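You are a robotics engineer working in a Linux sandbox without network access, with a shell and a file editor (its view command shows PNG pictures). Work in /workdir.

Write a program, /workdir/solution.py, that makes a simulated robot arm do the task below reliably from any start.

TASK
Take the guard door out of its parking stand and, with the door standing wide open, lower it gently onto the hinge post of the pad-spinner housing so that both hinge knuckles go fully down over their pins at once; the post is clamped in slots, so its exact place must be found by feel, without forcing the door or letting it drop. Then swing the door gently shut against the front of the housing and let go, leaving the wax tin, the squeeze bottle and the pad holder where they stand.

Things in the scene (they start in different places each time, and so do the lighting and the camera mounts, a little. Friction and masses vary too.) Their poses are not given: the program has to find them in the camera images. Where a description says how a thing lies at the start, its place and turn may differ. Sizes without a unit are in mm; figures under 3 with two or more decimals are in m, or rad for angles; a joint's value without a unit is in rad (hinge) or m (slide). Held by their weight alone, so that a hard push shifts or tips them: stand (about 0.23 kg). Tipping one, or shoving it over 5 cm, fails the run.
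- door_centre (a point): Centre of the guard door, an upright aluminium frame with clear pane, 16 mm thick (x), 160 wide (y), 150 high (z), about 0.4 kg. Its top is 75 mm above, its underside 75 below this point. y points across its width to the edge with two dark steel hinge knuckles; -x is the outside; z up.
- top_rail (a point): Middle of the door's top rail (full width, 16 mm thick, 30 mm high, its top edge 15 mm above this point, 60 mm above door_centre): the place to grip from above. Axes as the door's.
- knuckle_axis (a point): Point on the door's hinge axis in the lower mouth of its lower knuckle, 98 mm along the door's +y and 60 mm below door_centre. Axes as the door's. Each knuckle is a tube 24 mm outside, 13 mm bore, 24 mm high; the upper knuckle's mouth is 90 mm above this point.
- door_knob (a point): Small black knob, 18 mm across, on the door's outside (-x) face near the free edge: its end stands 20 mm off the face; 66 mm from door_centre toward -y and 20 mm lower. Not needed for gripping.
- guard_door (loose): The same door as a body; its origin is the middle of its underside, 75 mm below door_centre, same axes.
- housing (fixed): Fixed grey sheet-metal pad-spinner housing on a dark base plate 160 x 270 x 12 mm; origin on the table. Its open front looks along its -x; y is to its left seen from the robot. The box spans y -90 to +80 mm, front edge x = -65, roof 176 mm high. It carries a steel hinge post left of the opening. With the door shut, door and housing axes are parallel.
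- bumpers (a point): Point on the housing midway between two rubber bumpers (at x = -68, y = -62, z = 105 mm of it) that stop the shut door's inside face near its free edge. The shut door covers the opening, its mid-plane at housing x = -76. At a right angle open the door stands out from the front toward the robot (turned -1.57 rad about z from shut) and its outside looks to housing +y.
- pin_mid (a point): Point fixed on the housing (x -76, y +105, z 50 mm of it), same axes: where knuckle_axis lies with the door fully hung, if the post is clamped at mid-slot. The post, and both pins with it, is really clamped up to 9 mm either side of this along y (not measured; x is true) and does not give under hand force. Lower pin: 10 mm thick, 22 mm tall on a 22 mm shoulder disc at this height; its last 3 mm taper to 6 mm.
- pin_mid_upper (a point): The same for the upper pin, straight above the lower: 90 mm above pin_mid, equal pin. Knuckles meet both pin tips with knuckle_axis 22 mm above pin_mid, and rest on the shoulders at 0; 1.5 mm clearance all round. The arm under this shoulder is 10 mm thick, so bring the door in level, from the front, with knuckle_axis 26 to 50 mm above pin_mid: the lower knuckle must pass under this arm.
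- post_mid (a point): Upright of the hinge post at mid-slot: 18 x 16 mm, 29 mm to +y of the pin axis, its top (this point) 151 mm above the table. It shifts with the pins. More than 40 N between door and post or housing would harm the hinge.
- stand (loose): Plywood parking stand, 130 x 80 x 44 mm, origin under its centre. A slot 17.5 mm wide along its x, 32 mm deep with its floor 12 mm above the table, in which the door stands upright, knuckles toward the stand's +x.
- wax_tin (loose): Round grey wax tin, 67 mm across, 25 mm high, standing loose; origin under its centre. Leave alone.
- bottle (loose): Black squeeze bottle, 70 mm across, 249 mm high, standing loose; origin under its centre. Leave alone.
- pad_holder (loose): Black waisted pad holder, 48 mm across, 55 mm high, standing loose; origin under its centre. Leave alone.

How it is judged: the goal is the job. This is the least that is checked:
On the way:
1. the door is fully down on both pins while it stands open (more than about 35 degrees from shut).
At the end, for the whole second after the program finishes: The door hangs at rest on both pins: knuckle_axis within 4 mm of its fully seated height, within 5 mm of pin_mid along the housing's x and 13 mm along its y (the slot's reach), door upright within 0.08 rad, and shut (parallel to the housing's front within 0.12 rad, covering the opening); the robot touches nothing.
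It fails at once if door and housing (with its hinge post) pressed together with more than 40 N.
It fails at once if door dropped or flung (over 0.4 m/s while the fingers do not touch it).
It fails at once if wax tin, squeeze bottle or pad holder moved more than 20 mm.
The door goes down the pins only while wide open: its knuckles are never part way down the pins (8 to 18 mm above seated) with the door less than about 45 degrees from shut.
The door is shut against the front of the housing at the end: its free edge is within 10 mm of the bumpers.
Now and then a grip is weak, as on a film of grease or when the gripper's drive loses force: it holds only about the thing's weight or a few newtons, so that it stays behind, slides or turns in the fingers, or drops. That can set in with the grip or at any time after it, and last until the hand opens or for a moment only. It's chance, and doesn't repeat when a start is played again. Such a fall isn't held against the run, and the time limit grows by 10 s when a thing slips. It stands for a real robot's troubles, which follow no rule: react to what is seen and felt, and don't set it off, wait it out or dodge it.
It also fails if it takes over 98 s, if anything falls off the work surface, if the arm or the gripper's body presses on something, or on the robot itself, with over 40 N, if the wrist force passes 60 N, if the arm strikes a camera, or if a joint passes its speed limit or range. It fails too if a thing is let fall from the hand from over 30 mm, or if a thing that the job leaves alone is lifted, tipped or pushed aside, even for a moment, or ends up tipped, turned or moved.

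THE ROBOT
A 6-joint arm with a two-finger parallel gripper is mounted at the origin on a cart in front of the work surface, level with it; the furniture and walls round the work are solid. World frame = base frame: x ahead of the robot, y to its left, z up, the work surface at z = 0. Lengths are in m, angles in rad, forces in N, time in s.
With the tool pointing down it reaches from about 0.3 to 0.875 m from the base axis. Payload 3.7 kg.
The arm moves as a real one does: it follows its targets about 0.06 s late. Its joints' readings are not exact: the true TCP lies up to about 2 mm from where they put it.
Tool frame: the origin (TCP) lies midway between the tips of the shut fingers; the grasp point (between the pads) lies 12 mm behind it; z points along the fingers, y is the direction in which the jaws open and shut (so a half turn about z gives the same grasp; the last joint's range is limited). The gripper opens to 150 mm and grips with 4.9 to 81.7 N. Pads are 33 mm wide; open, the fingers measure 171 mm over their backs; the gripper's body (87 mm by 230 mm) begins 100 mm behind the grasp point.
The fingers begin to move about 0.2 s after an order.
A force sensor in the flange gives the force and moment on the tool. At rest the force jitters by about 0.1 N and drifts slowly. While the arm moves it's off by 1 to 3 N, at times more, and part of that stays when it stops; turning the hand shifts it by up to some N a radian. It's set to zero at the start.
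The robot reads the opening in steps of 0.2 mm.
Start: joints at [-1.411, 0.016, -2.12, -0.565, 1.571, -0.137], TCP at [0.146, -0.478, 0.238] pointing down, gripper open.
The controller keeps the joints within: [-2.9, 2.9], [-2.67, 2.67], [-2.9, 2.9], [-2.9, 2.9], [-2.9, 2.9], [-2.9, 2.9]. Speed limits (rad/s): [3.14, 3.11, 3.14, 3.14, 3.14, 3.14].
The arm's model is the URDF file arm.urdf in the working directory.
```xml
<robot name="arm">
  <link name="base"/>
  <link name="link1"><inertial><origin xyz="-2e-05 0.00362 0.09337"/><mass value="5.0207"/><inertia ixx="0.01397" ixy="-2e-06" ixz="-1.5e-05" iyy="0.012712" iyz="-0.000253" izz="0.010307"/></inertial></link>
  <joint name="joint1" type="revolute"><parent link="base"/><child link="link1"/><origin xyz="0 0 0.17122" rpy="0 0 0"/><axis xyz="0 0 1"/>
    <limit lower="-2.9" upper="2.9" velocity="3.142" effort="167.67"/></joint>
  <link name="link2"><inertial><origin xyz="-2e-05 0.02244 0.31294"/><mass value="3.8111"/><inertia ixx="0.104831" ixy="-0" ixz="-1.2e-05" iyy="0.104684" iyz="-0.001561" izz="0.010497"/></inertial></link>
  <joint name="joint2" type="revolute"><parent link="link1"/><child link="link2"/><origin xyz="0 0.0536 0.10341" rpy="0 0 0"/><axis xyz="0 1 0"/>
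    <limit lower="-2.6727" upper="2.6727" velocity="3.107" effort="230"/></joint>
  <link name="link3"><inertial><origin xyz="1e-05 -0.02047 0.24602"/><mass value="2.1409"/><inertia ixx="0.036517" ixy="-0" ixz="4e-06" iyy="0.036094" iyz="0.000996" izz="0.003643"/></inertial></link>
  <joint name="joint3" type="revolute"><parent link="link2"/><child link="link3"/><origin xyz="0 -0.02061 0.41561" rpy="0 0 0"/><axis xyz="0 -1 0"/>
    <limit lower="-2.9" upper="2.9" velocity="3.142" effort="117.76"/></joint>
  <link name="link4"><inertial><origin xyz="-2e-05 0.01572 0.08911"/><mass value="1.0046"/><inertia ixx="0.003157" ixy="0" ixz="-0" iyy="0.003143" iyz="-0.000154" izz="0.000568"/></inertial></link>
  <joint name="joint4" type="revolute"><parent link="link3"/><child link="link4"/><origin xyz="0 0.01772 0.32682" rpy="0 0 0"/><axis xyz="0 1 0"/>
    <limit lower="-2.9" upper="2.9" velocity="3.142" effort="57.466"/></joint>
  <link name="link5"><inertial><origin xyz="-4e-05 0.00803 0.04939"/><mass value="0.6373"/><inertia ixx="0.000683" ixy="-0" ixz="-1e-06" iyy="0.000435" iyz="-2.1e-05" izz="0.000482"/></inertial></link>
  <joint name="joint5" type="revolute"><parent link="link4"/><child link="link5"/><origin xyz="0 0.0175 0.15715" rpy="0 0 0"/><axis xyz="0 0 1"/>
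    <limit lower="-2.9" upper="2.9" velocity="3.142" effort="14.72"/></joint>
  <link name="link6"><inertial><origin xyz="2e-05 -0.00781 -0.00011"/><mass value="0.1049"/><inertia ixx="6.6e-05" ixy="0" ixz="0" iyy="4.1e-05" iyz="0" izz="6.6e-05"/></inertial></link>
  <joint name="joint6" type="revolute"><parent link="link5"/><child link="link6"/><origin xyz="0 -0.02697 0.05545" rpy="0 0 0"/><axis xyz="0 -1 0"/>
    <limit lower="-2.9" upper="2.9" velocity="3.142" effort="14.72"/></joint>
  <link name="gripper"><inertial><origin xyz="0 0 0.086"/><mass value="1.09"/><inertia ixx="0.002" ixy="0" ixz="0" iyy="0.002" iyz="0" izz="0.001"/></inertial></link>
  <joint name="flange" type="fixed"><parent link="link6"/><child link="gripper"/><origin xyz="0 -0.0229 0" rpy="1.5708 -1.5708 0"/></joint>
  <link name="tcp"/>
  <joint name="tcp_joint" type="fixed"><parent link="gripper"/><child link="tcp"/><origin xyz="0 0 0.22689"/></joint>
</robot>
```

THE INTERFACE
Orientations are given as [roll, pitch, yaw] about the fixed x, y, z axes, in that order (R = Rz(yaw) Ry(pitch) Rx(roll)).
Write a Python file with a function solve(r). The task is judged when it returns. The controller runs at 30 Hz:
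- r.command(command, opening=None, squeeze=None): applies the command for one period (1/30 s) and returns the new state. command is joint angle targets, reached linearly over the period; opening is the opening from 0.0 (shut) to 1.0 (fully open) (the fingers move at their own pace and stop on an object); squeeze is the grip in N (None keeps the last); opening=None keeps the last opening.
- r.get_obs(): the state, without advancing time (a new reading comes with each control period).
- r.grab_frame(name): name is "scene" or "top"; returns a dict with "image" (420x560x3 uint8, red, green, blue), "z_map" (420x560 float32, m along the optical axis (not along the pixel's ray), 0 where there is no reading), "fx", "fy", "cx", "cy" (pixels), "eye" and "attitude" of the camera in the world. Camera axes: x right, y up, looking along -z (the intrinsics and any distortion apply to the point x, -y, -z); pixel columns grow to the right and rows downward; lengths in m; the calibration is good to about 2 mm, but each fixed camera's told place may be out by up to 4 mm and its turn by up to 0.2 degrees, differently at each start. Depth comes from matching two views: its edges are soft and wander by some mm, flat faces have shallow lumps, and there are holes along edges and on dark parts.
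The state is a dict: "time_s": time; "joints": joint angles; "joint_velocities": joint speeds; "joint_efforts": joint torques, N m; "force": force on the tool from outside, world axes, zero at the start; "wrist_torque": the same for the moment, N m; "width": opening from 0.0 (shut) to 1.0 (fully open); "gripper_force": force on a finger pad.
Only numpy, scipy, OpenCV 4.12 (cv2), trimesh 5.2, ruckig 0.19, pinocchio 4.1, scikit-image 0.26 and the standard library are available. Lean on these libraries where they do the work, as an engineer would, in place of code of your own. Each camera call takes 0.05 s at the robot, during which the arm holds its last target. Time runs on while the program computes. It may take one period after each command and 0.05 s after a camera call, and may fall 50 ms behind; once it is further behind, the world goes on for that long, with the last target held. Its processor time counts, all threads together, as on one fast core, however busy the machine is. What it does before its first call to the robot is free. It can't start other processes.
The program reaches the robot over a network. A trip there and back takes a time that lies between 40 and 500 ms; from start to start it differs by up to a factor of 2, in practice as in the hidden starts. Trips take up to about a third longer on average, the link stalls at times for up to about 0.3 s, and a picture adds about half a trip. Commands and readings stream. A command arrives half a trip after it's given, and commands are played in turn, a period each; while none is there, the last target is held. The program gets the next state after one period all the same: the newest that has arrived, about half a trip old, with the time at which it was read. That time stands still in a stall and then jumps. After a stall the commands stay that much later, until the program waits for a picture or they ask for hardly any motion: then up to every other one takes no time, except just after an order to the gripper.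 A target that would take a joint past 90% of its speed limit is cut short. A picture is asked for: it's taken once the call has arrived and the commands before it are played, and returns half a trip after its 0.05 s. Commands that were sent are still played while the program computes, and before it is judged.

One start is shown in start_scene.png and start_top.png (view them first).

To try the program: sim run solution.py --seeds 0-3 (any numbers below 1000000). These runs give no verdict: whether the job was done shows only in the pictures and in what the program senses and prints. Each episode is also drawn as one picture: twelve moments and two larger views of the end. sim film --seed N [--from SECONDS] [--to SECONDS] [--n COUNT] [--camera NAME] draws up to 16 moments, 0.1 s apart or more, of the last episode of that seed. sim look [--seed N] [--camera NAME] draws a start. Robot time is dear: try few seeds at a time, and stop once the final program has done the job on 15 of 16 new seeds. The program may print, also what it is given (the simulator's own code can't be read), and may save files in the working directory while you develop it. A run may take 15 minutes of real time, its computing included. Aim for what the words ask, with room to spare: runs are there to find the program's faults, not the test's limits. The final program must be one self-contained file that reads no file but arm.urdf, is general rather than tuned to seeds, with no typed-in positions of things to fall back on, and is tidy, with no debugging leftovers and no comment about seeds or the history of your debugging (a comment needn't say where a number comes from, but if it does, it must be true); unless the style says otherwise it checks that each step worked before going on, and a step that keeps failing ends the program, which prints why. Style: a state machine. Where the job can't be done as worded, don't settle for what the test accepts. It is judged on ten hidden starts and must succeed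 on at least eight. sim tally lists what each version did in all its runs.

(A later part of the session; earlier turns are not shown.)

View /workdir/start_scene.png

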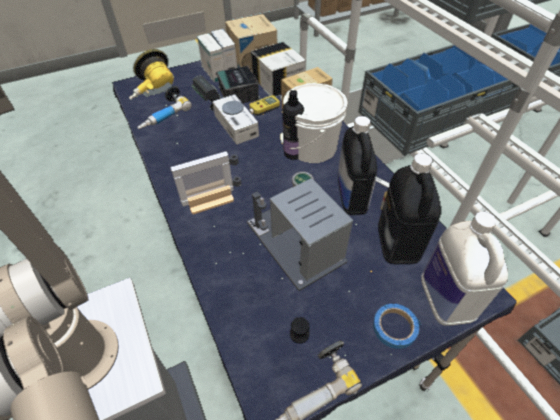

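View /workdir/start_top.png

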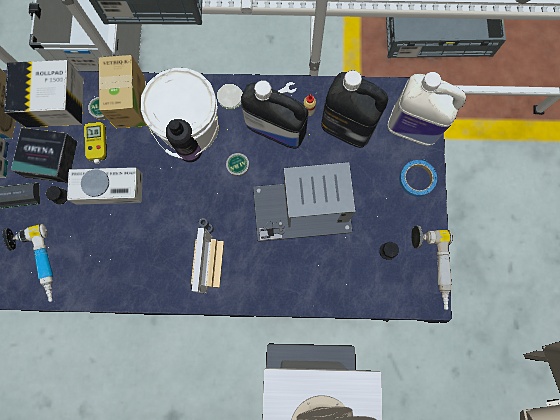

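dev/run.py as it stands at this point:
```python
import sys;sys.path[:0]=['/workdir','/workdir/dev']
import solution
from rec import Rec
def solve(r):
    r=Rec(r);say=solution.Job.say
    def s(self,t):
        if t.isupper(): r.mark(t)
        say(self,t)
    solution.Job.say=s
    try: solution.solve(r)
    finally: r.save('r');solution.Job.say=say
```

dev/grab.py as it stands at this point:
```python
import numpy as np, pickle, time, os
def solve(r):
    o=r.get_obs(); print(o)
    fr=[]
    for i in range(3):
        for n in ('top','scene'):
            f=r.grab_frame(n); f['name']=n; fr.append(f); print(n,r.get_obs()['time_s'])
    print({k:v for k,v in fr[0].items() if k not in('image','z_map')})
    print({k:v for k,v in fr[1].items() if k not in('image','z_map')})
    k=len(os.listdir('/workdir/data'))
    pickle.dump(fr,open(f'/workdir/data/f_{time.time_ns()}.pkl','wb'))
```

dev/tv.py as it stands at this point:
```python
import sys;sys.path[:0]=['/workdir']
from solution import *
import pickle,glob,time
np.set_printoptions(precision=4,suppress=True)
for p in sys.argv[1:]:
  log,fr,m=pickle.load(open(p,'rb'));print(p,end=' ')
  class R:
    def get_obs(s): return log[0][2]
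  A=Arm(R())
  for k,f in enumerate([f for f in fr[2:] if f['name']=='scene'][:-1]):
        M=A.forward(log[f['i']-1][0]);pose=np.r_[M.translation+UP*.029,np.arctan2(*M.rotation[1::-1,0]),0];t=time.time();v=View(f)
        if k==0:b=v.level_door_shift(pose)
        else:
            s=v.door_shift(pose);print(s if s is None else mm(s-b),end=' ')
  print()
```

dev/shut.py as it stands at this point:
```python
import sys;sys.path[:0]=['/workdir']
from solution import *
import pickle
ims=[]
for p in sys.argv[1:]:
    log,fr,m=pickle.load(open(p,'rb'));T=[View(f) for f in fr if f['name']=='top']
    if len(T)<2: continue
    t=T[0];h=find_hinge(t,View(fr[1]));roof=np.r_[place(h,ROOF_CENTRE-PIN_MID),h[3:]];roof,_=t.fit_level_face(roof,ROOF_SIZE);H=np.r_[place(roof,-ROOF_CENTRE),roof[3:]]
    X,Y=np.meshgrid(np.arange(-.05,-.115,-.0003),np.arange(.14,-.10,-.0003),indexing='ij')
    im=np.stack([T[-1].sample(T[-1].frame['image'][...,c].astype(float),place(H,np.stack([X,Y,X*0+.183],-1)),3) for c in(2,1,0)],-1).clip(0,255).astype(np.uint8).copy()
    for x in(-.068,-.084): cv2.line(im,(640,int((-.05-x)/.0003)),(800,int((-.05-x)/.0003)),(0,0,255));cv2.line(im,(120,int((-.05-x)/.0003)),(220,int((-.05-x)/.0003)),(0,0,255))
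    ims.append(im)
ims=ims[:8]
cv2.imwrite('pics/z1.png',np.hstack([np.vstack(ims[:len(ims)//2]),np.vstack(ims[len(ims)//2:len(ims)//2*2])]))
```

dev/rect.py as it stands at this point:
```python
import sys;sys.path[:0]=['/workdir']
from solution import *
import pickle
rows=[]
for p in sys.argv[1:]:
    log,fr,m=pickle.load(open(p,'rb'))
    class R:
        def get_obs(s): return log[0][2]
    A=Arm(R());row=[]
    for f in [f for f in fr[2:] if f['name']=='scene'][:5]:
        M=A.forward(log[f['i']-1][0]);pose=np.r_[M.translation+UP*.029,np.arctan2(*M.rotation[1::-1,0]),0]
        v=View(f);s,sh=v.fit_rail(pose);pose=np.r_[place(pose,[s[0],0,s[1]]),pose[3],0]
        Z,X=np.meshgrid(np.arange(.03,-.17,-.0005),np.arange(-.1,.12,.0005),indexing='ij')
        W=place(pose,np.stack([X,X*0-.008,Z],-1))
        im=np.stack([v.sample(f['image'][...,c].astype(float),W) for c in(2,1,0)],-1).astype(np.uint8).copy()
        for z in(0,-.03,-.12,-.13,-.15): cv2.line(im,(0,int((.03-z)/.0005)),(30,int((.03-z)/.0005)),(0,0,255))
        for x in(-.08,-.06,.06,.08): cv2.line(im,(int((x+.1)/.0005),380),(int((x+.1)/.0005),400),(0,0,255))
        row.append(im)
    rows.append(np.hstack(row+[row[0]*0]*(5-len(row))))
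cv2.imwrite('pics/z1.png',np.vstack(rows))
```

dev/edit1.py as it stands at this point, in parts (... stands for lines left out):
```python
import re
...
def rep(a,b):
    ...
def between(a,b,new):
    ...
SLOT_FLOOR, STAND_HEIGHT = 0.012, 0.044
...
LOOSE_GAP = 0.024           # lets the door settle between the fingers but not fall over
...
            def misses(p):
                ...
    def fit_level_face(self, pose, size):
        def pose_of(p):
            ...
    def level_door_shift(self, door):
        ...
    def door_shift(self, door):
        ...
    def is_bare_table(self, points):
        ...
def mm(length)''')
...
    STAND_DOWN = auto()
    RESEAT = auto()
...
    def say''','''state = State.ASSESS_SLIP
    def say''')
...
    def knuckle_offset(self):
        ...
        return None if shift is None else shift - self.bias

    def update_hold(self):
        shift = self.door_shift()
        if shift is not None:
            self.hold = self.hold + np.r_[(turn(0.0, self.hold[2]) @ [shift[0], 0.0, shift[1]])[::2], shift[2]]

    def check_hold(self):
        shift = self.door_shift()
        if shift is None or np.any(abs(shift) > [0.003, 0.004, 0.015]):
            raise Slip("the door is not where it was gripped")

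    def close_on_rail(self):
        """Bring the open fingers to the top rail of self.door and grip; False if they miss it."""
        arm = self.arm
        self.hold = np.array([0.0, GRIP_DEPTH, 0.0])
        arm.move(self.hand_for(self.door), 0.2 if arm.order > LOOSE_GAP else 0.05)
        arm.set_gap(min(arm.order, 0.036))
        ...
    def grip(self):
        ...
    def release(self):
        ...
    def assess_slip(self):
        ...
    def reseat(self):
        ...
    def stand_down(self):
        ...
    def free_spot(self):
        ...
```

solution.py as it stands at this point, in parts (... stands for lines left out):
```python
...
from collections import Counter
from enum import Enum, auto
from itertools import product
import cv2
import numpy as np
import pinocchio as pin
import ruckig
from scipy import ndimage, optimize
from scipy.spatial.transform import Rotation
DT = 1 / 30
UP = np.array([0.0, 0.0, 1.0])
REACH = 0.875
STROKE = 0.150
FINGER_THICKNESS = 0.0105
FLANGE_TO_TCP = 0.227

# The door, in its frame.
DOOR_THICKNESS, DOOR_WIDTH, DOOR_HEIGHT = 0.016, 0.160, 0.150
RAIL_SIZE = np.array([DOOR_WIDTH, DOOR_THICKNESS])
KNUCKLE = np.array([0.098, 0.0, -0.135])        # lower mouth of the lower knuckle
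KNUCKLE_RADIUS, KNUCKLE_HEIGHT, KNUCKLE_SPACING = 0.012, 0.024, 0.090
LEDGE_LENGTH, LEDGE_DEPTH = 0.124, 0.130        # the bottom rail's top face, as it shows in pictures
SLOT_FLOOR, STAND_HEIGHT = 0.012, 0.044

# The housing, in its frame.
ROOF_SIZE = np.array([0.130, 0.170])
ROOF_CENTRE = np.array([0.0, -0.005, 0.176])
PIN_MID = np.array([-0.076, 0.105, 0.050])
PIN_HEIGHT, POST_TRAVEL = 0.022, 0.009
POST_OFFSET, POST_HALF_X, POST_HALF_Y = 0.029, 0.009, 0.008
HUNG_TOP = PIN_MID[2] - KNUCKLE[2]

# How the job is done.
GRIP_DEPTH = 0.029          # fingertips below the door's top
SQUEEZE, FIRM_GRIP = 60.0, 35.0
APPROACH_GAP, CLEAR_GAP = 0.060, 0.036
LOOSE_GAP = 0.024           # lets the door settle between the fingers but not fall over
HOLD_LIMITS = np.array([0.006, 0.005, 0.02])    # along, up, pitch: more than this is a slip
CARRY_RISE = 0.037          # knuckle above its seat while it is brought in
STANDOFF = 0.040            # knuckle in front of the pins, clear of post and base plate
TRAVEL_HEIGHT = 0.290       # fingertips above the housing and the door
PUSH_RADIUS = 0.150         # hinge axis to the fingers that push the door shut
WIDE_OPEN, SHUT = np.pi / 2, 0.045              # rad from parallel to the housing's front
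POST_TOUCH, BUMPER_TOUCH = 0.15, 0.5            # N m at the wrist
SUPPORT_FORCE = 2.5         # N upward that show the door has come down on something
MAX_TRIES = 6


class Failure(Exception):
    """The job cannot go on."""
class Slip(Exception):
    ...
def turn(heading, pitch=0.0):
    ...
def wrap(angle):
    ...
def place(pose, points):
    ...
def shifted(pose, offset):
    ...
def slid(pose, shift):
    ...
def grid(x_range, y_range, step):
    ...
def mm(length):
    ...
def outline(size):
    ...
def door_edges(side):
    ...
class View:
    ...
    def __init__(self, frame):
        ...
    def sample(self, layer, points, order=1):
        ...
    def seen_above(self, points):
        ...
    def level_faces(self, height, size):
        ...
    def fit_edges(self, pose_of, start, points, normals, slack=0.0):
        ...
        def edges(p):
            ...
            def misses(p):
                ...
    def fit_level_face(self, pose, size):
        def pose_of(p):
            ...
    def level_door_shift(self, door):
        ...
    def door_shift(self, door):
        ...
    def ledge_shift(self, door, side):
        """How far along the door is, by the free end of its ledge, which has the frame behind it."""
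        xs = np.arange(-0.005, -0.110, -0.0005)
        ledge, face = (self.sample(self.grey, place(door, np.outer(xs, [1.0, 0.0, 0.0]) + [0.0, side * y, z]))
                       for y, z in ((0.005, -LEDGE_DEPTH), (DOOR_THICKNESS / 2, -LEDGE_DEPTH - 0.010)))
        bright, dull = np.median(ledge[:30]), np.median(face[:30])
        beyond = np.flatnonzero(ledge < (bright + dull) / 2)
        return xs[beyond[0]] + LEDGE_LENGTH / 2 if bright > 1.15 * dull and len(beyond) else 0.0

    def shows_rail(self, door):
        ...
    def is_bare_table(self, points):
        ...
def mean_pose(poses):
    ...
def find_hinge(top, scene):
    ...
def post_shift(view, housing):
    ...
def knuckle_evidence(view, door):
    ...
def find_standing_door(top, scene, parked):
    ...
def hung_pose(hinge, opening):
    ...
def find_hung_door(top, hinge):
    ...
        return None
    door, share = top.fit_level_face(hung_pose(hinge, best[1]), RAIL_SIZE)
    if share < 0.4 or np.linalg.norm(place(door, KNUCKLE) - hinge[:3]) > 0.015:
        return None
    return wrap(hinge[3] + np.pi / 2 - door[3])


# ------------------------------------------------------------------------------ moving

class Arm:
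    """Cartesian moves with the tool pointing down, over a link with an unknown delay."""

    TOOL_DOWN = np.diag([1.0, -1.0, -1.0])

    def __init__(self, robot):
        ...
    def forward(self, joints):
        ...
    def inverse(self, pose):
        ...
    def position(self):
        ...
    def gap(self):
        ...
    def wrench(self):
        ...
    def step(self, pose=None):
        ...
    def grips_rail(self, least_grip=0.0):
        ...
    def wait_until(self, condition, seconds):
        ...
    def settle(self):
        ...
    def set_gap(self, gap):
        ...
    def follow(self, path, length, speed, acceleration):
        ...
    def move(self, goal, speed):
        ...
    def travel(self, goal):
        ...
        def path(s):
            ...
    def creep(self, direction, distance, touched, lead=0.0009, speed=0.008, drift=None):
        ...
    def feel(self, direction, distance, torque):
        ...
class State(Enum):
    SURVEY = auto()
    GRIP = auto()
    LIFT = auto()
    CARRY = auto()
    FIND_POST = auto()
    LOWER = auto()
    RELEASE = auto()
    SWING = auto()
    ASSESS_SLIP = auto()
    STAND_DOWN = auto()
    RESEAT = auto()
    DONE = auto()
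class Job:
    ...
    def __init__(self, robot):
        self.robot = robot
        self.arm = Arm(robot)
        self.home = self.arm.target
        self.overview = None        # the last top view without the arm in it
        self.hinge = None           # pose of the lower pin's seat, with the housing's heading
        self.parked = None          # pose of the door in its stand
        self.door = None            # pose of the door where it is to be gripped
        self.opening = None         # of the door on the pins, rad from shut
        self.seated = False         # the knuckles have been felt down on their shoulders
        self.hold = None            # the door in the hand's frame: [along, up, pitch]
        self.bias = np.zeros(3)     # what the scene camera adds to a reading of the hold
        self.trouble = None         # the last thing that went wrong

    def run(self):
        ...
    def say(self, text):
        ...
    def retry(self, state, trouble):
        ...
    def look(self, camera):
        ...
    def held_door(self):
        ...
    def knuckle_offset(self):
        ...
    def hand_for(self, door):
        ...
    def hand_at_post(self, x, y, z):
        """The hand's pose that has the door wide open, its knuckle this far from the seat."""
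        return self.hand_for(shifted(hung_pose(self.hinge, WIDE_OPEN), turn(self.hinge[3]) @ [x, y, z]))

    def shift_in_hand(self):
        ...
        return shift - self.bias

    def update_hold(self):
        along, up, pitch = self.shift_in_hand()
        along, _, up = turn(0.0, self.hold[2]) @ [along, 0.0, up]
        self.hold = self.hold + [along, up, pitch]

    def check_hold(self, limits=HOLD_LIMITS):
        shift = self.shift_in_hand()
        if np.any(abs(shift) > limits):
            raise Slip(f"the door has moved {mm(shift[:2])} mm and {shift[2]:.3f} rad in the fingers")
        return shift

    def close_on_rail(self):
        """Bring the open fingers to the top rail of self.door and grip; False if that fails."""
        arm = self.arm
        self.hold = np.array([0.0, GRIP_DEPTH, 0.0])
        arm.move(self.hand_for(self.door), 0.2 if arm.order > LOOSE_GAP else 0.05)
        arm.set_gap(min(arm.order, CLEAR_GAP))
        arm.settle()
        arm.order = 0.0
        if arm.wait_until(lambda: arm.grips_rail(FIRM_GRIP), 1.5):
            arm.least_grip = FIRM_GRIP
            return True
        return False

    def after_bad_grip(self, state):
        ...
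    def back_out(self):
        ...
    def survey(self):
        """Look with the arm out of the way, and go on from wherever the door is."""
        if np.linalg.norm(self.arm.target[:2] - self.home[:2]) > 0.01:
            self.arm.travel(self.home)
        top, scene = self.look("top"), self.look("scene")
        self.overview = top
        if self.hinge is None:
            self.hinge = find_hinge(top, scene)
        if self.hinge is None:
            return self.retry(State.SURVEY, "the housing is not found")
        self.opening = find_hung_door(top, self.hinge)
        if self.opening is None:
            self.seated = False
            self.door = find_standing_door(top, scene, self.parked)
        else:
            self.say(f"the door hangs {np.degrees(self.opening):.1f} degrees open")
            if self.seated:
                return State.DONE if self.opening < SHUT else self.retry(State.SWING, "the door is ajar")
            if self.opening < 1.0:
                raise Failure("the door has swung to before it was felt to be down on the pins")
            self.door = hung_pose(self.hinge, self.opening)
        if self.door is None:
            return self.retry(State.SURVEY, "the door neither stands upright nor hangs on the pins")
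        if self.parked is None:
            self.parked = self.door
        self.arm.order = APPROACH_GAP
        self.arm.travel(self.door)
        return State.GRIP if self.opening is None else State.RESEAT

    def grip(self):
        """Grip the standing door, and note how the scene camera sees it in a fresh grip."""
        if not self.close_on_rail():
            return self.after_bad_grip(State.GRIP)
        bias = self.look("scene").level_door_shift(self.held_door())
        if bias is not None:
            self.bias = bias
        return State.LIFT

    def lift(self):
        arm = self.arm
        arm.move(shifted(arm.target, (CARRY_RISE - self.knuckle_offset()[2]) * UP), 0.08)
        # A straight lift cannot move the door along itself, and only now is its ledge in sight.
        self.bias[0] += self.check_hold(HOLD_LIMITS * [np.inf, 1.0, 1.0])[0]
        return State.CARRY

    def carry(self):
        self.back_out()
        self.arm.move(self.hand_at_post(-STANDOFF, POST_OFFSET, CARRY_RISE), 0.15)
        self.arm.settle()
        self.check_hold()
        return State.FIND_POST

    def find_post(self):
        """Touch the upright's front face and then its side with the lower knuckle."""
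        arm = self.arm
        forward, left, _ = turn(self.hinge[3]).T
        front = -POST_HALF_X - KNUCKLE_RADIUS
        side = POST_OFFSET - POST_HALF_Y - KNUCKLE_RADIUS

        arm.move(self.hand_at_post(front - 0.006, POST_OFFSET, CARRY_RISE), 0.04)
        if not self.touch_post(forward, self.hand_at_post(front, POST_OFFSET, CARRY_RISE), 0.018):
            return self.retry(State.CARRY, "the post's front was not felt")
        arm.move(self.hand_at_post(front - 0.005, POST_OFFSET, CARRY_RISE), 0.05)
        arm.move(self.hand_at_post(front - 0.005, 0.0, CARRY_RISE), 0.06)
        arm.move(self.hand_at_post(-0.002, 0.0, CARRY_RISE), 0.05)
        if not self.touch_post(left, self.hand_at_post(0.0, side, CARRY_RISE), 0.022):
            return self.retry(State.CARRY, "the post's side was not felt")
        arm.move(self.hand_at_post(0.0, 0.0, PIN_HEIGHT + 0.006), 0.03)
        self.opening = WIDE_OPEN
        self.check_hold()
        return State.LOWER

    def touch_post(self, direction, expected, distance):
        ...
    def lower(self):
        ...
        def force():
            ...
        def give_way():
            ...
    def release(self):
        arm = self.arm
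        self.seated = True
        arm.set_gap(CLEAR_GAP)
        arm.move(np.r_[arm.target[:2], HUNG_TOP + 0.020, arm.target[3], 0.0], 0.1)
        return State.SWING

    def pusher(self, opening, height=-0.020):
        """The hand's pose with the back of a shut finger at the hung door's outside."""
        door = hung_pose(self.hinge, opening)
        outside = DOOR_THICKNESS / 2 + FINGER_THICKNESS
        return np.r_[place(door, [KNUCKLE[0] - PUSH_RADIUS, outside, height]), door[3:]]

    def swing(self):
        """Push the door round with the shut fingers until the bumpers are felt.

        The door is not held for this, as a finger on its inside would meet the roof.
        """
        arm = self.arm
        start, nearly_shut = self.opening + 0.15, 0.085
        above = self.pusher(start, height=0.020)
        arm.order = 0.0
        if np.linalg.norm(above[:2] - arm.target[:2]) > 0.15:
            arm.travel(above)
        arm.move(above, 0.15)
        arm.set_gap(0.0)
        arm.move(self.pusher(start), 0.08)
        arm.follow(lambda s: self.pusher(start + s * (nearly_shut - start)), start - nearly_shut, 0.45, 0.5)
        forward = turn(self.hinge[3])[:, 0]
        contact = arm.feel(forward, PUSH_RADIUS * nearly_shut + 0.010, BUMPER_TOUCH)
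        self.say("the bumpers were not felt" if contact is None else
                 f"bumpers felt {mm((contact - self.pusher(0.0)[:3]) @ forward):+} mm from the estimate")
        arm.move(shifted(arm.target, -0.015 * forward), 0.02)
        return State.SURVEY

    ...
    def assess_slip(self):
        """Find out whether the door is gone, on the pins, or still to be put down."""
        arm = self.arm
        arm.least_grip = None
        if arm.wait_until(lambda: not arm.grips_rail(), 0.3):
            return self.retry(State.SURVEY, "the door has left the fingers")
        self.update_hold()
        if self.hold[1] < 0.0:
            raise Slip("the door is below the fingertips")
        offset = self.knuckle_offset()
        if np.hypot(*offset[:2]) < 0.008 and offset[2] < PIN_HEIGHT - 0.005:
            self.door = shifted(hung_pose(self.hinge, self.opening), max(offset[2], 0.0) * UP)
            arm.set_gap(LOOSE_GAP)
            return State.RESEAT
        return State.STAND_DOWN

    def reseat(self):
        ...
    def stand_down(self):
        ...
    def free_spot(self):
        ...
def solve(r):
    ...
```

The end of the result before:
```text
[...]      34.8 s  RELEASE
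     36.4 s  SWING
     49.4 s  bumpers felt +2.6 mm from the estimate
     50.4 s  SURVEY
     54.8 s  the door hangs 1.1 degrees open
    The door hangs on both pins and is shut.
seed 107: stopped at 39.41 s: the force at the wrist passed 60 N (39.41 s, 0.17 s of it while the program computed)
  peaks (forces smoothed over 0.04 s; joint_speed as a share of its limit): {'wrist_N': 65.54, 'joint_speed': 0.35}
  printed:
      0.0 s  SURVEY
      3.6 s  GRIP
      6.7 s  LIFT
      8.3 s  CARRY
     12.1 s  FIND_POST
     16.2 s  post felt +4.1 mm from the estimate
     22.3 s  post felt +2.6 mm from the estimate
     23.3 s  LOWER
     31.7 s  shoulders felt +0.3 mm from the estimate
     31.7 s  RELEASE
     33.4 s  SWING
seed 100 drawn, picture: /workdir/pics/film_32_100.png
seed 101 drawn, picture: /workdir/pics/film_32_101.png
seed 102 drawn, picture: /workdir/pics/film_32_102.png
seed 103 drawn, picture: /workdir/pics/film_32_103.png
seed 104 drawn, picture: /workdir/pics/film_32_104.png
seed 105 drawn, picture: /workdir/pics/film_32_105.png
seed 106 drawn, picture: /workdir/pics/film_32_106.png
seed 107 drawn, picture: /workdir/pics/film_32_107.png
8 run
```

```bash
cd /workdir; sim film --seed 107 --from 36.5 --to 39.4 --n 8; sim run dev/run.py --seeds 105 | tail -32
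```

View /workdir/pics/film_32_107.png

```text
picture: /workdir/pics/part_3_107.png
seed 105: ran (74.05 s, 0.27 s of it while the program computed)
  peaks (forces smoothed over 0.04 s; joint_speed as a share of its limit): {'wrist_N': 9.85, 'joint_speed': 0.36}
  printed:
      0.0 s  SURVEY
      4.0 s  GRIP
      7.1 s  LIFT
      8.7 s  CARRY
     11.4 s  FIND_POST
     15.4 s  post felt +1.7 mm from the estimate
     20.8 s  post felt -1.6 mm from the estimate
     22.0 s  slip: the door has moved [ 7.5 -0.9] mm and 0.002 rad in the fingers
     22.0 s  ASSESS_SLIP
     22.6 s  STAND_DOWN
     29.6 s  GRIP
     31.4 s  LIFT
     33.2 s  CARRY
     34.6 s  FIND_POST
     40.3 s  post felt +7.4 mm from the estimate
     46.3 s  post felt -0.9 mm from the estimate
     47.4 s  LOWER
     57.6 s  shoulders felt -0.2 mm from the estimate
     57.6 s  RELEASE
     59.2 s  SWING
     67.2 s  bumpers felt -11.1 mm from the estimate
     68.1 s  SURVEY
     72.6 s  the door hangs 1.9 degrees open
    The door hangs on both pins and is shut.
    saved /workdir/data/r_32756.pkl
seed 105 drawn, picture: /workdir/pics/film_33_105.png
1 run
```

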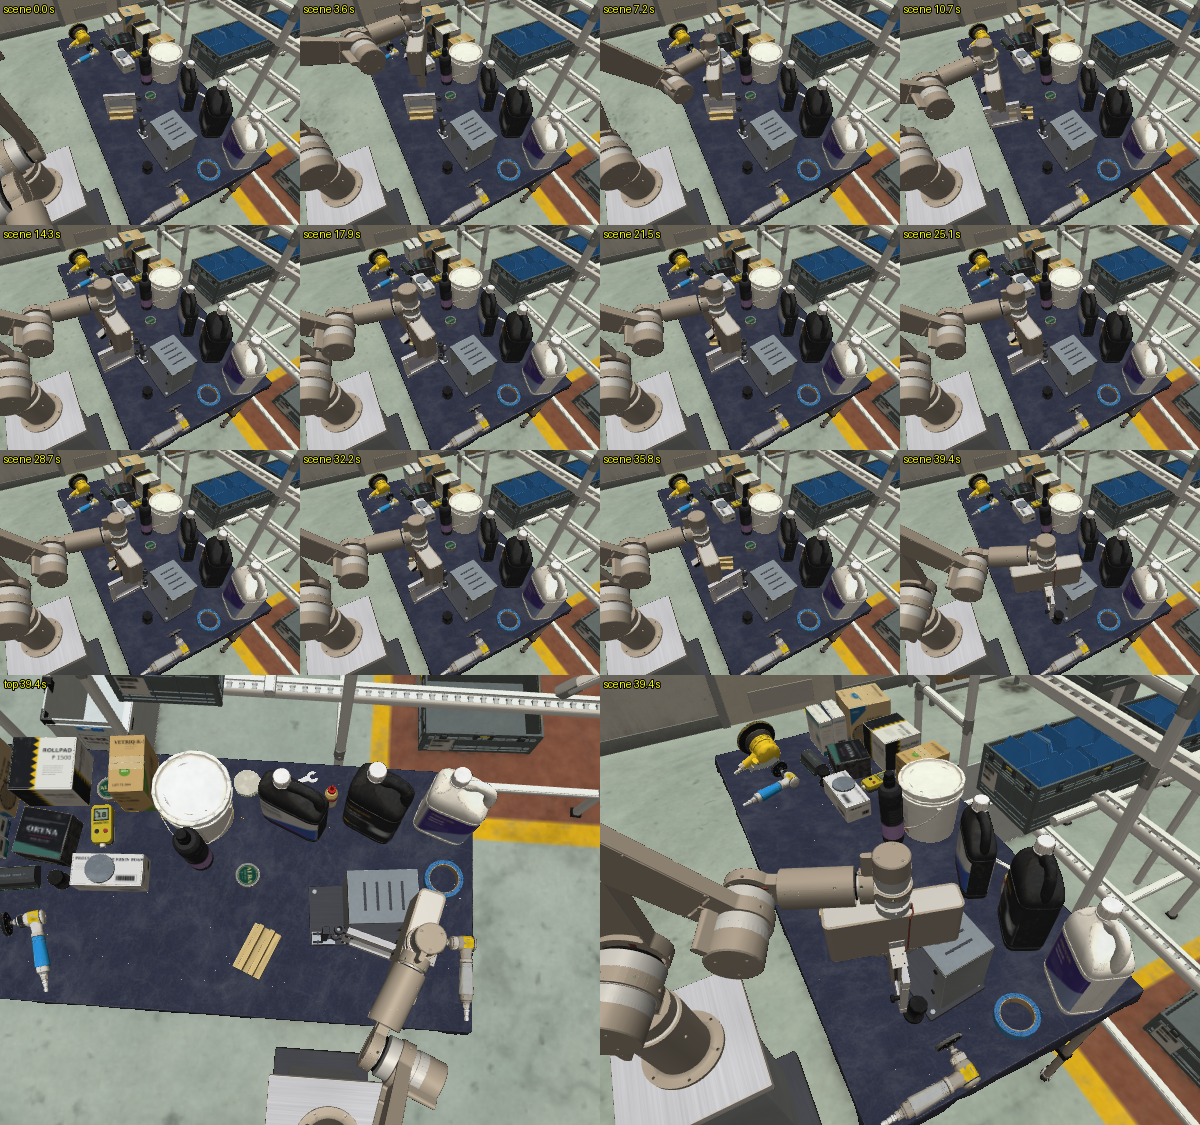

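View /workdir/pics/part_3_107.png

```bash
cd /workdir; sim tally; rm -f data/g_*; sed -i "s#data/f_#data/g_#; s/range(3)/range(1)/; /print/d" dev/grab.py; cat > dev/grab.py <<'E'
import pickle
def solve(r):
    fr=[dict(r.grab_frame(n),name=n) for n in('top','scene')]
    k=int(fr[0]['eye'][0]*1e5);print(k)
    pickle.dump(([],fr,[]),open(f'/workdir/data/g_{k}.pkl','wb'))
E
sim run dev/grab.py --seeds 107; sim look --seed 107 --camera top
```

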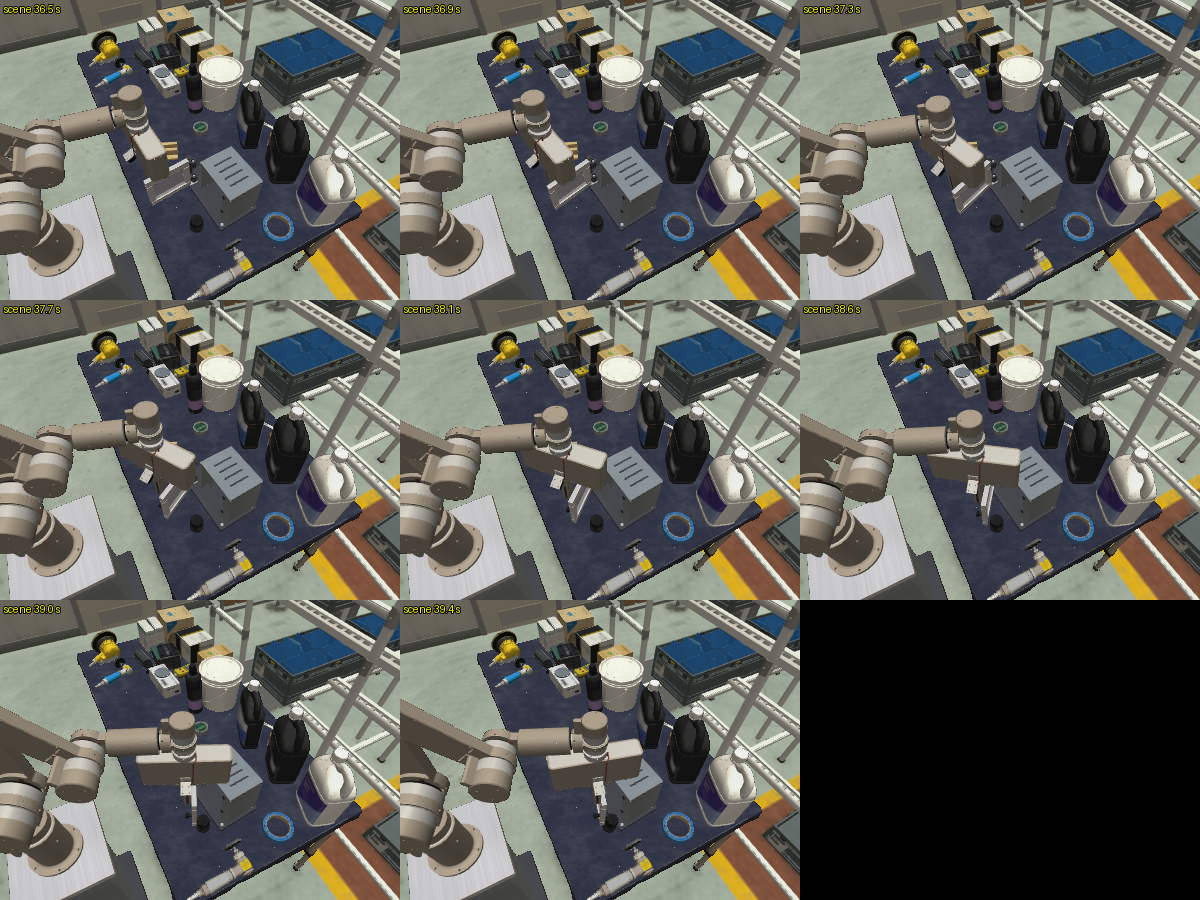

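```text
version 1, dev/grab.py: 4 runs, on seeds 0-3; peak wrist force 0 N, highest fall 0 mm, largest shift of a thing to be left alone 2 mm
version 2, dev/e1.py: 1 runs, on seeds 0; peak wrist force 52 N, highest fall 0 mm, largest shift of a thing to be left alone 2 mm
version 3, dev/run.py: 11 runs, on seeds 0-9,105; peak wrist force 12 N, highest fall 0 mm, largest shift of a thing to be left alone 4 mm
version 4, dev/e2.py: 1 runs, on seeds 9; peak wrist force 10 N, highest fall 1 mm, largest shift of a thing to be left alone 2 mm
version 5, dev/inj.py: 8 runs, on seeds 4-7; peak wrist force 62 N, highest fall 56 mm, largest shift of a thing to be left alone 5 mm
version 6, solution.py as it stands: 8 runs, on seeds 100-107; peak wrist force 66 N, highest fall 0 mm, largest shift of a thing to be left alone 54 mm
seed 107: ran (1.85 s)
  peaks (forces smoothed over 0.04 s; joint_speed as a share of its limit): {'wrist_N': 0.02, 'joint_speed': 0.0}
  printed:
    31541
1 run
picture: /workdir/pics/look_2.png
```

```bash
cd /workdir; cat > dev/holder.py <<'E'
import sys;sys.path[:0]=['/workdir']
from solution import *
import pickle,glob
np.set_printoptions(precision=3,suppress=True,linewidth=200)
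for p in sys.argv[1:]:
    l,fr,m=pickle.load(open(p,'rb'));a,b=View(fr[0]),View(fr[1]);h=find_hinge(a,b);out=[]
    for v in(a,b):
        P=v.cloud;M=(P[...,2]>.04)&(P[...,2]<.07)&(P[...,1]<0)&(P[...,1]>-.28)&(P[...,0]>.3)&(P[...,0]<.6)&(v.grey<70)
        L=(P-h[:3])@turn(h[3]);M&=L[...,0]<-.02
        lab,n=ndimage.label(M);k=np.bincount(lab.ravel())[1:].argmax()+1;c=P[lab==k].mean(0);q=(c-h[:3])@turn(h[3])
        out+=[c,round(np.hypot(*q[:2])*1e3),round(np.degrees(np.arctan2(-q[0],-q[1])))]
    print(p[-11:],h[[0,1,3]],*out)
E
python dev/holder.py data/g_* data/r_*
```

View /workdir/pics/look_2.png

```text
g_31541.pkl [0.508 0.01  0.096] [ 0.444 -0.14   0.05 ] 163 29 [ 0.449 -0.141  0.05 ] 162 27
r_31057.pkl [0.591 0.121 0.111] [ 0.448 -0.188  0.049] 340 31 [ 0.442 -0.195  0.049] 349 32
r_31501.pkl [ 0.596  0.032 -0.086] [ 0.418 -0.189  0.049] 284 34 [ 0.416 -0.194  0.051] 290 34
r_31530.pkl [0.584 0.167 0.116] [ 0.429 -0.225  0.05 ] 421 28 [ 0.429 -0.23   0.05 ] 426 28
r_32379.pkl [ 0.587  0.084 -0.049] [ 0.457 -0.178  0.05 ] 292 24 [ 0.458 -0.178  0.049] 291 23
r_32530.pkl [ 0.6    0.092 -0.165] [ 0.488 -0.17   0.049] 285 14 [ 0.479 -0.174  0.05 ] 293 15
r_32756.pkl [0.598 0.16  0.003] [ 0.451 -0.158  0.05 ] 350 25 [ 0.449 -0.168  0.051] 360 25
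r_33853.pkl [ 0.581  0.045 -0.198] [ 0.409 -0.171  0.05 ] 276 27 [ 0.404 -0.175  0.05 ] 282 27
r_34078.pkl [0.603 0.08  0.035] [ 0.456 -0.172  0.049] 291 32 [ 0.456 -0.173  0.051] 293 32
r_34200.pkl [ 0.489  0.044 -0.11 ] [ 0.417 -0.204  0.049] 258 10 [ 0.416 -0.209  0.049] 264 10
r_34225.pkl [ 0.626  0.09  -0.169] [ 0.516 -0.172  0.048] 284 13 [ 0.517 -0.181  0.05 ] 291 12
```

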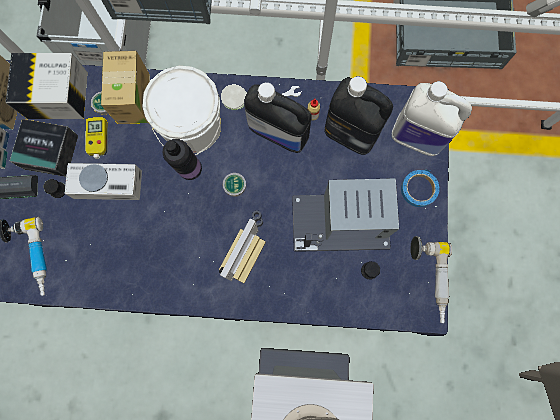

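```bash
cd /workdir; OMP_NUM_THREADS=1 python dev/tv.py data/r_32756.pkl; sed -i 's/v=View(f);s,sh=v.fit_rail(pose);pose=np.r_\[place(pose,\[s\[0\],0,s\[1\]\]),pose\[3\],0\]/v=View(f);s=v.door_shift(pose);pose=slid(pose,[0,s[1],0])/' dev/rect.py; python dev/rect.py data/r_32756.pkl data/r_31530.pkl data/r_32379.pkl
```

View /workdir/pics/z1.png

```text
data/r_32756.pkl [-7.4 -0.   0.7] [-1.4 -0.9 -0.9] [ 0.1 -0.9  2.4] [ 0.1 -0.9  1.3] [ 0.1 -0.6 -2.8] [ 0.1 -3.  -2.8] [-7.9 -0.4 -2.1] [-6.9 -1.2  0.4] [-7.9 -0.7 -3.1] [-8.4 -0.6 -3.3] [-6.9 -0.7 -4. ]
```

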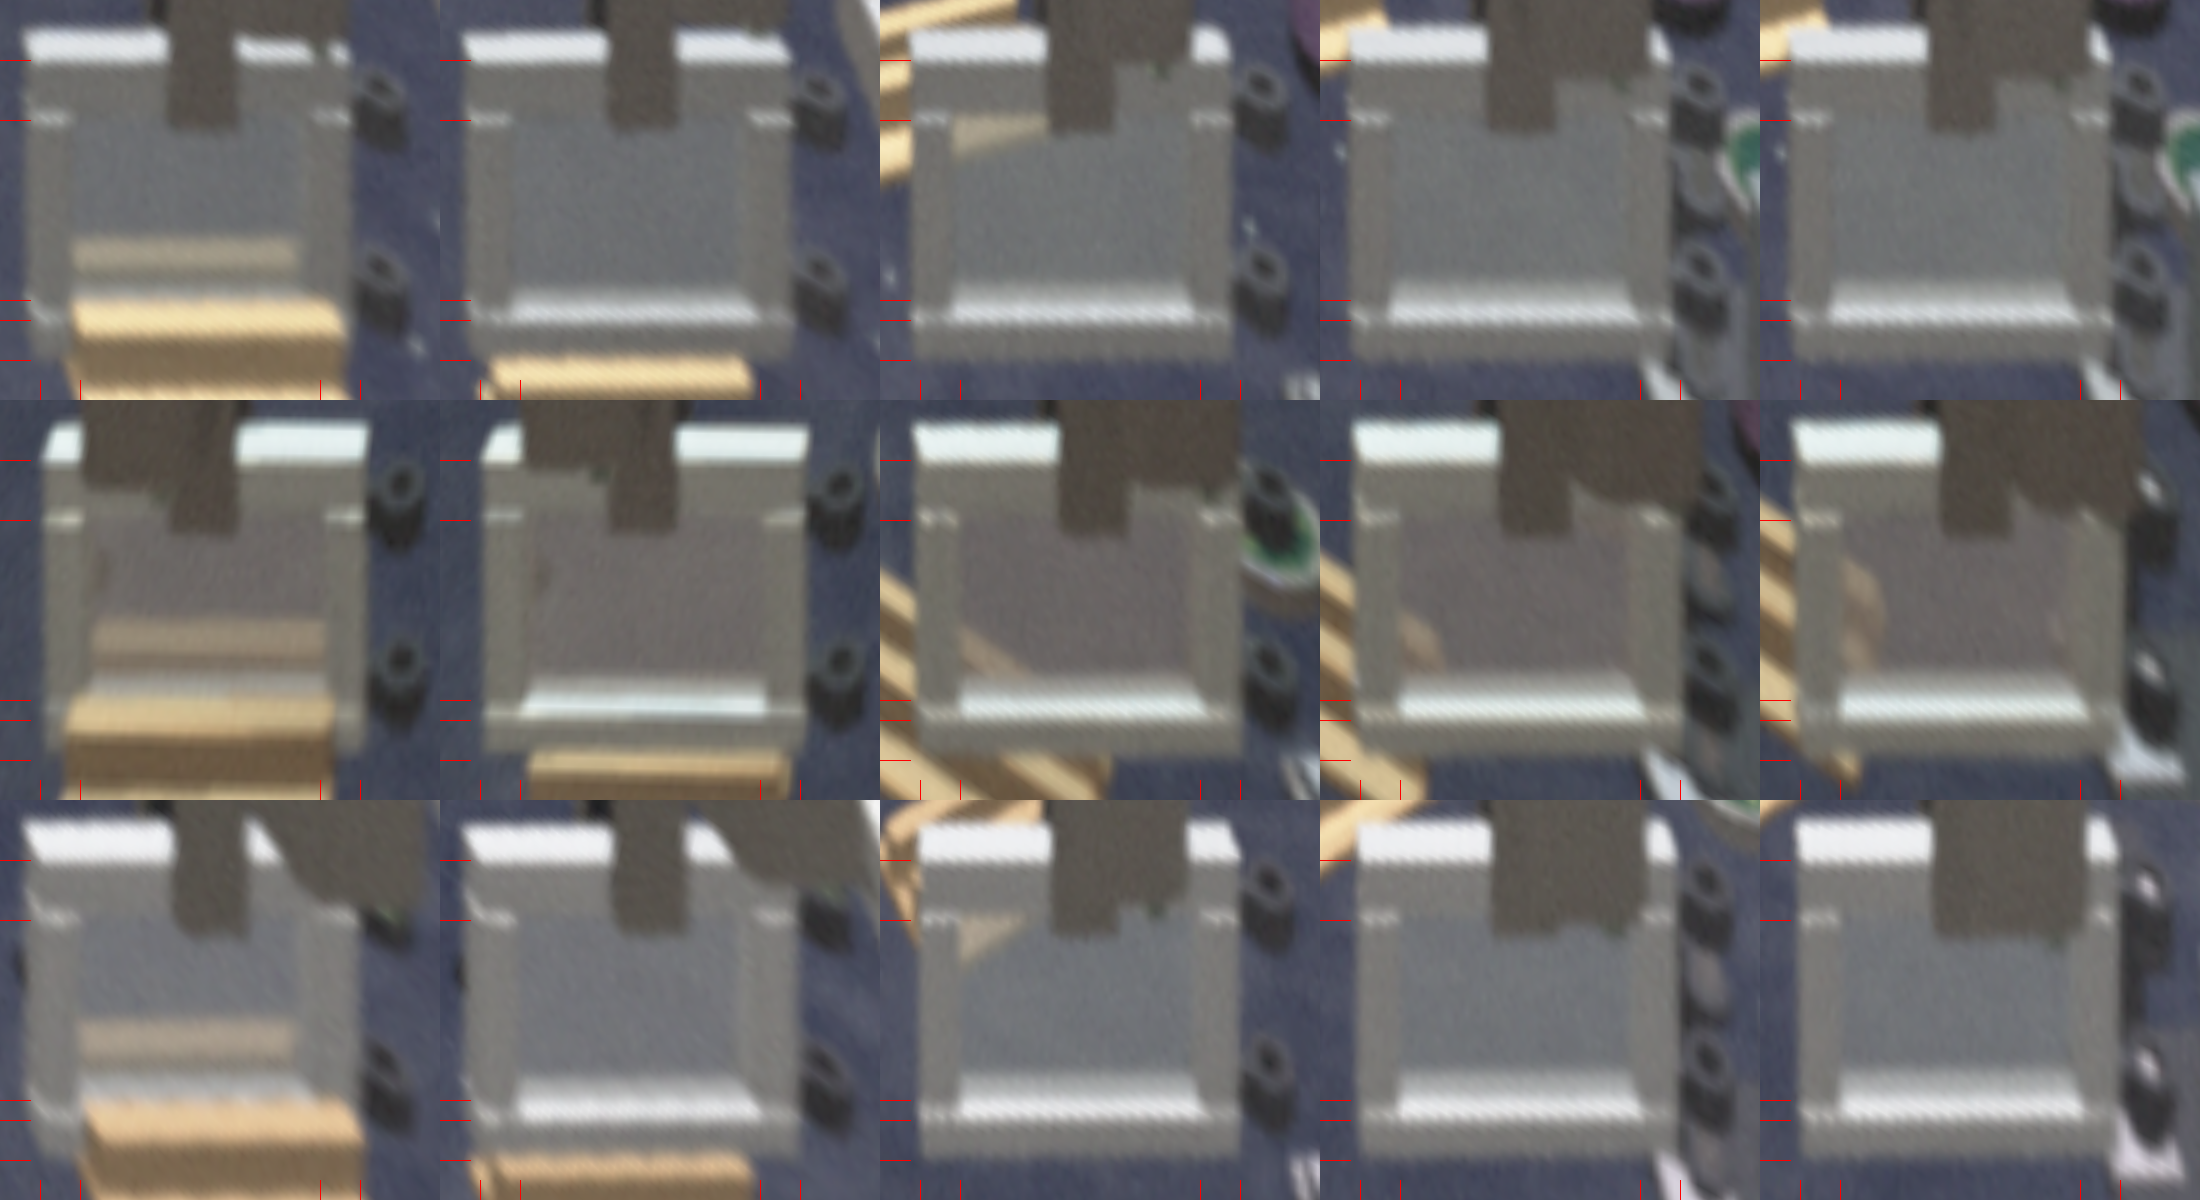

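```bash
cd /workdir; python - <<'E'
exec(open('dev/ed.py').read())
rep('ledge < (bright + dull) / 2)','ledge < 0.7 * bright + 0.3 * dull)')
rep('0.124, 0.130 ','0.120, 0.130 ')
rep('''HOLD_LIMITS = np.array([0.006, 0.005, 0.02])    # along, up, pitch: more than this is a slip
''','''SLIDE_LIMIT, TURN_LIMIT = 0.005, 0.02           # of the door in the fingers; more is a slip
''')
rep('''WIDE_OPEN, SHUT = np.pi / 2, 0.045              # rad from parallel to the housing's front
''','''WIDE_OPEN, LEAST_OPEN, SHUT = np.pi / 2, 1.0, 0.045     # rad from parallel to the housing's front
''')
rep('SLOT_FLOOR, STAND_HEIGHT = 0.012, 0.044\n','''
# The stand.
SLOT_FLOOR, STAND_HEIGHT = 0.012, 0.044
STAND_TOP = np.array([0.140, 0.050])            # a rectangle round the door that takes in both cheeks
''')
between('    def check_hold','    def close_on_rail','''    def check_hold(self):
        _, up, pitch = self.shift_in_hand()
        if abs(up) > SLIDE_LIMIT or abs(pitch) > TURN_LIMIT:
            raise Slip(f"the door has moved {mm(up):+} mm and {pitch:+.3f} rad in the fingers")

''')
between('        # A straight lift','        return State.CARRY','        self.check_hold()\n')
rep('''# ------------------------------------------------------------------------------ moving''','''def plan_swing(top, hinge, parked):
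    """The widest opening with room to hang the door, and whether it can swing shut from there.

    The hung door's underside is lower than the stand and the pad holder.
    """
    things = top.cloud[top.height > HUNG_TOP - DOOR_HEIGHT + 0.005]
    from_door = (things - parked[:3]) @ turn(parked[3])
    things = things[np.any(abs(from_door[:, :2]) > [0.130, 0.040], axis=1)]
    things = np.vstack([things, place(parked, grid(*np.outer(STAND_TOP / 2, [-1, 1]), 0.0025))])
    x, y, _ = ((things - hinge[:3]) @ turn(hinge[3])).T
    radius = np.hypot(x, y)
    swept = (x < -0.020) & (radius < KNUCKLE[0] + DOOR_WIDTH / 2)
    bearing, margin = np.arctan2(-x, -y)[swept], (DOOR_THICKNESS / 2 + 0.010) / radius[swept]
    openings = np.linspace(0.0, WIDE_OPEN, 91)
    free = np.sum(abs(openings[:, None] - bearing) < margin, axis=1) < 4
    can_shut = np.logical_and.accumulate(free)
    for usable, shuts in ((can_shut, True), (free, False)):
        if np.any(usable & (openings >= LEAST_OPEN)):
            return openings[usable].max(), shuts
    raise Failure("there is no room to hang the door wide open")


# ------------------------------------------------------------------------------ moving''')
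rep('''        self.hinge = None           # pose of the lower pin's seat, with the housing's heading
''','''        self.seen_hinge = None      # pose of the lower pin's seat, with the housing's heading
        self.hinge = None           # the same as felt with the held door
''')
rep('''        self.opening = None         # of the door on the pins, rad from shut
''','''        self.opening = None         # of the door at or on the pins, rad from shut
        self.hanging_angle = None   # the opening at which there is room to hang the door
        self.can_shut = None        # nothing stands in the way of the swing
''')
rep('hung_pose(self.hinge, WIDE_OPEN)','hung_pose(self.hinge, self.opening)')
rep('''        self.opening = WIDE_OPEN
''','')
between('        if self.hinge is None:\n            self.hinge = find_hinge','    def grip(self)','''        if self.hinge is None:
            self.hinge = self.seen_hinge = find_hinge(top, scene)
        if self.hinge is None:
            return self.retry(State.SURVEY, "the housing is not found")

        self.opening = find_hung_door(top, self.seen_hinge)
        if self.opening is not None:
            self.say(f"the door hangs {np.degrees(self.opening):.1f} degrees open")
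            if self.seated:
                return State.DONE if self.opening < SHUT else self.retry(State.SWING, "the door is ajar")
            if self.opening < LEAST_OPEN - 0.1:
                raise Failure("the door has swung to before it was felt to be down on the pins")
            self.door = hung_pose(self.hinge, self.opening)
            self.approach()
            return State.RESEAT

        self.seated = False
        self.door = find_standing_door(top, scene, self.parked)
        if self.door is None:
            return self.retry(State.SURVEY, "the door neither stands upright nor hangs on the pins")
        if self.parked is None:
            self.parked = self.door
            self.hanging_angle, self.can_shut = plan_swing(top, self.hinge, self.parked)
            self.say(f"there is room to hang the door {np.degrees(self.hanging_angle):.0f} degrees open")
        self.opening = self.hanging_angle
        self.approach()
        return State.GRIP

    def approach(self):
        self.arm.order = APPROACH_GAP
        self.arm.travel(self.door)

''')
rep('''        return State.SWING

    def pusher''','''        if not self.can_shut:
            raise Failure("the door hangs on both pins but is left open: something that must not be "
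                          "moved stands in its sweep")
        return State.SWING

    def pusher''')
rep('door = hung_pose(self.hinge, opening)\n        outside','door = hung_pose(self.seen_hinge, opening)\n        outside')
rep('self.opening + 0.15, 0.085','self.opening + 0.15, 0.10')
rep('np.hypot(*offset[:2]) < 0.008','np.hypot(*offset[:2]) < 0.014')
save()
E
OMP_NUM_THREADS=1 python dev/tv.py data/r_*.pkl; OMP_NUM_THREADS=1 python - <<'E'
import sys;sys.path[:0]=['/workdir']
from solution import *
import pickle,glob,time
for p in sorted(glob.glob('/workdir/data/[gr]_*.pkl')):
    l,fr,m=pickle.load(open(p,'rb'));a,b=View(fr[0]),View(fr[1]);h=find_hinge(a,b);d=find_standing_door(a,b,None);t=time.time()
    print(p[-11:],plan_swing(a,h,d),round(time.time()-t,3))
E
```

```text
data/r_31057.pkl [-1.5 -0.2 -2. ] [-1.  -0.4  0.2] [-0.5 -0.1 -0.6] [ 1.  -2.9 -2.3] [-0.5  0.3 -4.1] [-0.  -0.2 -5.8] [-0.  -0.2 -5.2] [-0.  -1.8 -1.7] [-0.5 -0.  -3.4] [-0.5 -0.1 -6.2] [-1.5 -0.1 -5.9] [-1.5 -0.8 -5.4] [-0.5 -0.  -1.9] [-1.  -0.2 -4.7] [-2.   0.  -6.2] 
data/r_31501.pkl [-3.4 -0.3 -6.7] [-0.4 -0.3  0. ] [-0.9 -0.1 -4.6] [ 0.1 -0.4 -2.7] 
data/r_31530.pkl [ -3.1  -0.6 -10.2] [-0.1 -2.2  0.1] [ 0.9 -2.4  0.5] [-0.1 -2.3 -7.4] 
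data/r_32379.pkl [ 1.9  0.1 -7.2] [-0.6 -0.2 -6.5] [-1.1  0.4 -6.9] [ 1.4  0.6 -4.8] 
data/r_32530.pkl [ 0.2 -0.2 -1.6] [ 0.2 -1.2 -1.1] [-0.8 -0.8 -3.1] [ 0.2 -0.6 -3.2] 
data/r_32756.pkl [ 0.1 -0.1  0.4] [-0.4 -0.8 -2.7] [ 0.1 -0.9  1.5] [ 0.1 -1.   1.6] [ 0.6 -0.6 -3.3] [ 1.1 -3.  -1.5] [-7.4 -0.3 -3.5] [-6.9 -1.2 -0.7] [-7.9 -0.7 -2.4] [-7.4 -0.8 -0.1] [-6.4 -0.7 -0.8] 
data/r_33853.pkl [ 1.4 -0.9 10.6] [-1.1 -1.5  2.7] [-0.1 -2.2  3.5] [-0.6 -1.8 -0.2] [ -3.1  -5.3 -23.6] 
data/r_34078.pkl [-2.  -0.1 -4.1] [-2.   7.1 -4. ] [-2.  -0.2 -6. ] [-3.5 -0.  -4.2] [-0.  -0.5 -3.5] [-0.5  0.1 -8.6] [ 0.5 -0.2 -8.5] 
data/r_34200.pkl [-0.2  0.2  4.8] [-0.7 -0.3  1.8] [-0.7 -0.7  3.4] [-0.2 -0.3 -1.5] 
data/r_34225.pkl [ 2.1 -0.2  4.8] [ 2.1 -2.1 -1.3] [ 1.6 -1.7  1. ] [ 1.6 -1.8 -3. ] 
g_31541.pkl (np.float64(1.5707963267948966), False) 0.004
r_31057.pkl (np.float64(1.5707963267948966), True) 0.003
r_31501.pkl (np.float64(1.5707963267948966), True) 0.003
r_31530.pkl (np.float64(1.5533430342749532), True) 0.003
r_32379.pkl (np.float64(1.5707963267948966), True) 0.003
r_32530.pkl (np.float64(1.5707963267948966), True) 0.003
r_32756.pkl (np.float64(1.5707963267948966), True) 0.004
r_33853.pkl (np.float64(1.5707963267948966), True) 0.003
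r_34078.pkl (np.float64(1.5707963267948966), True) 0.003
r_34200.pkl (np.float64(1.5707963267948966), True) 0.003
r_34225.pkl (np.float64(1.5707963267948966), True) 0.003
```

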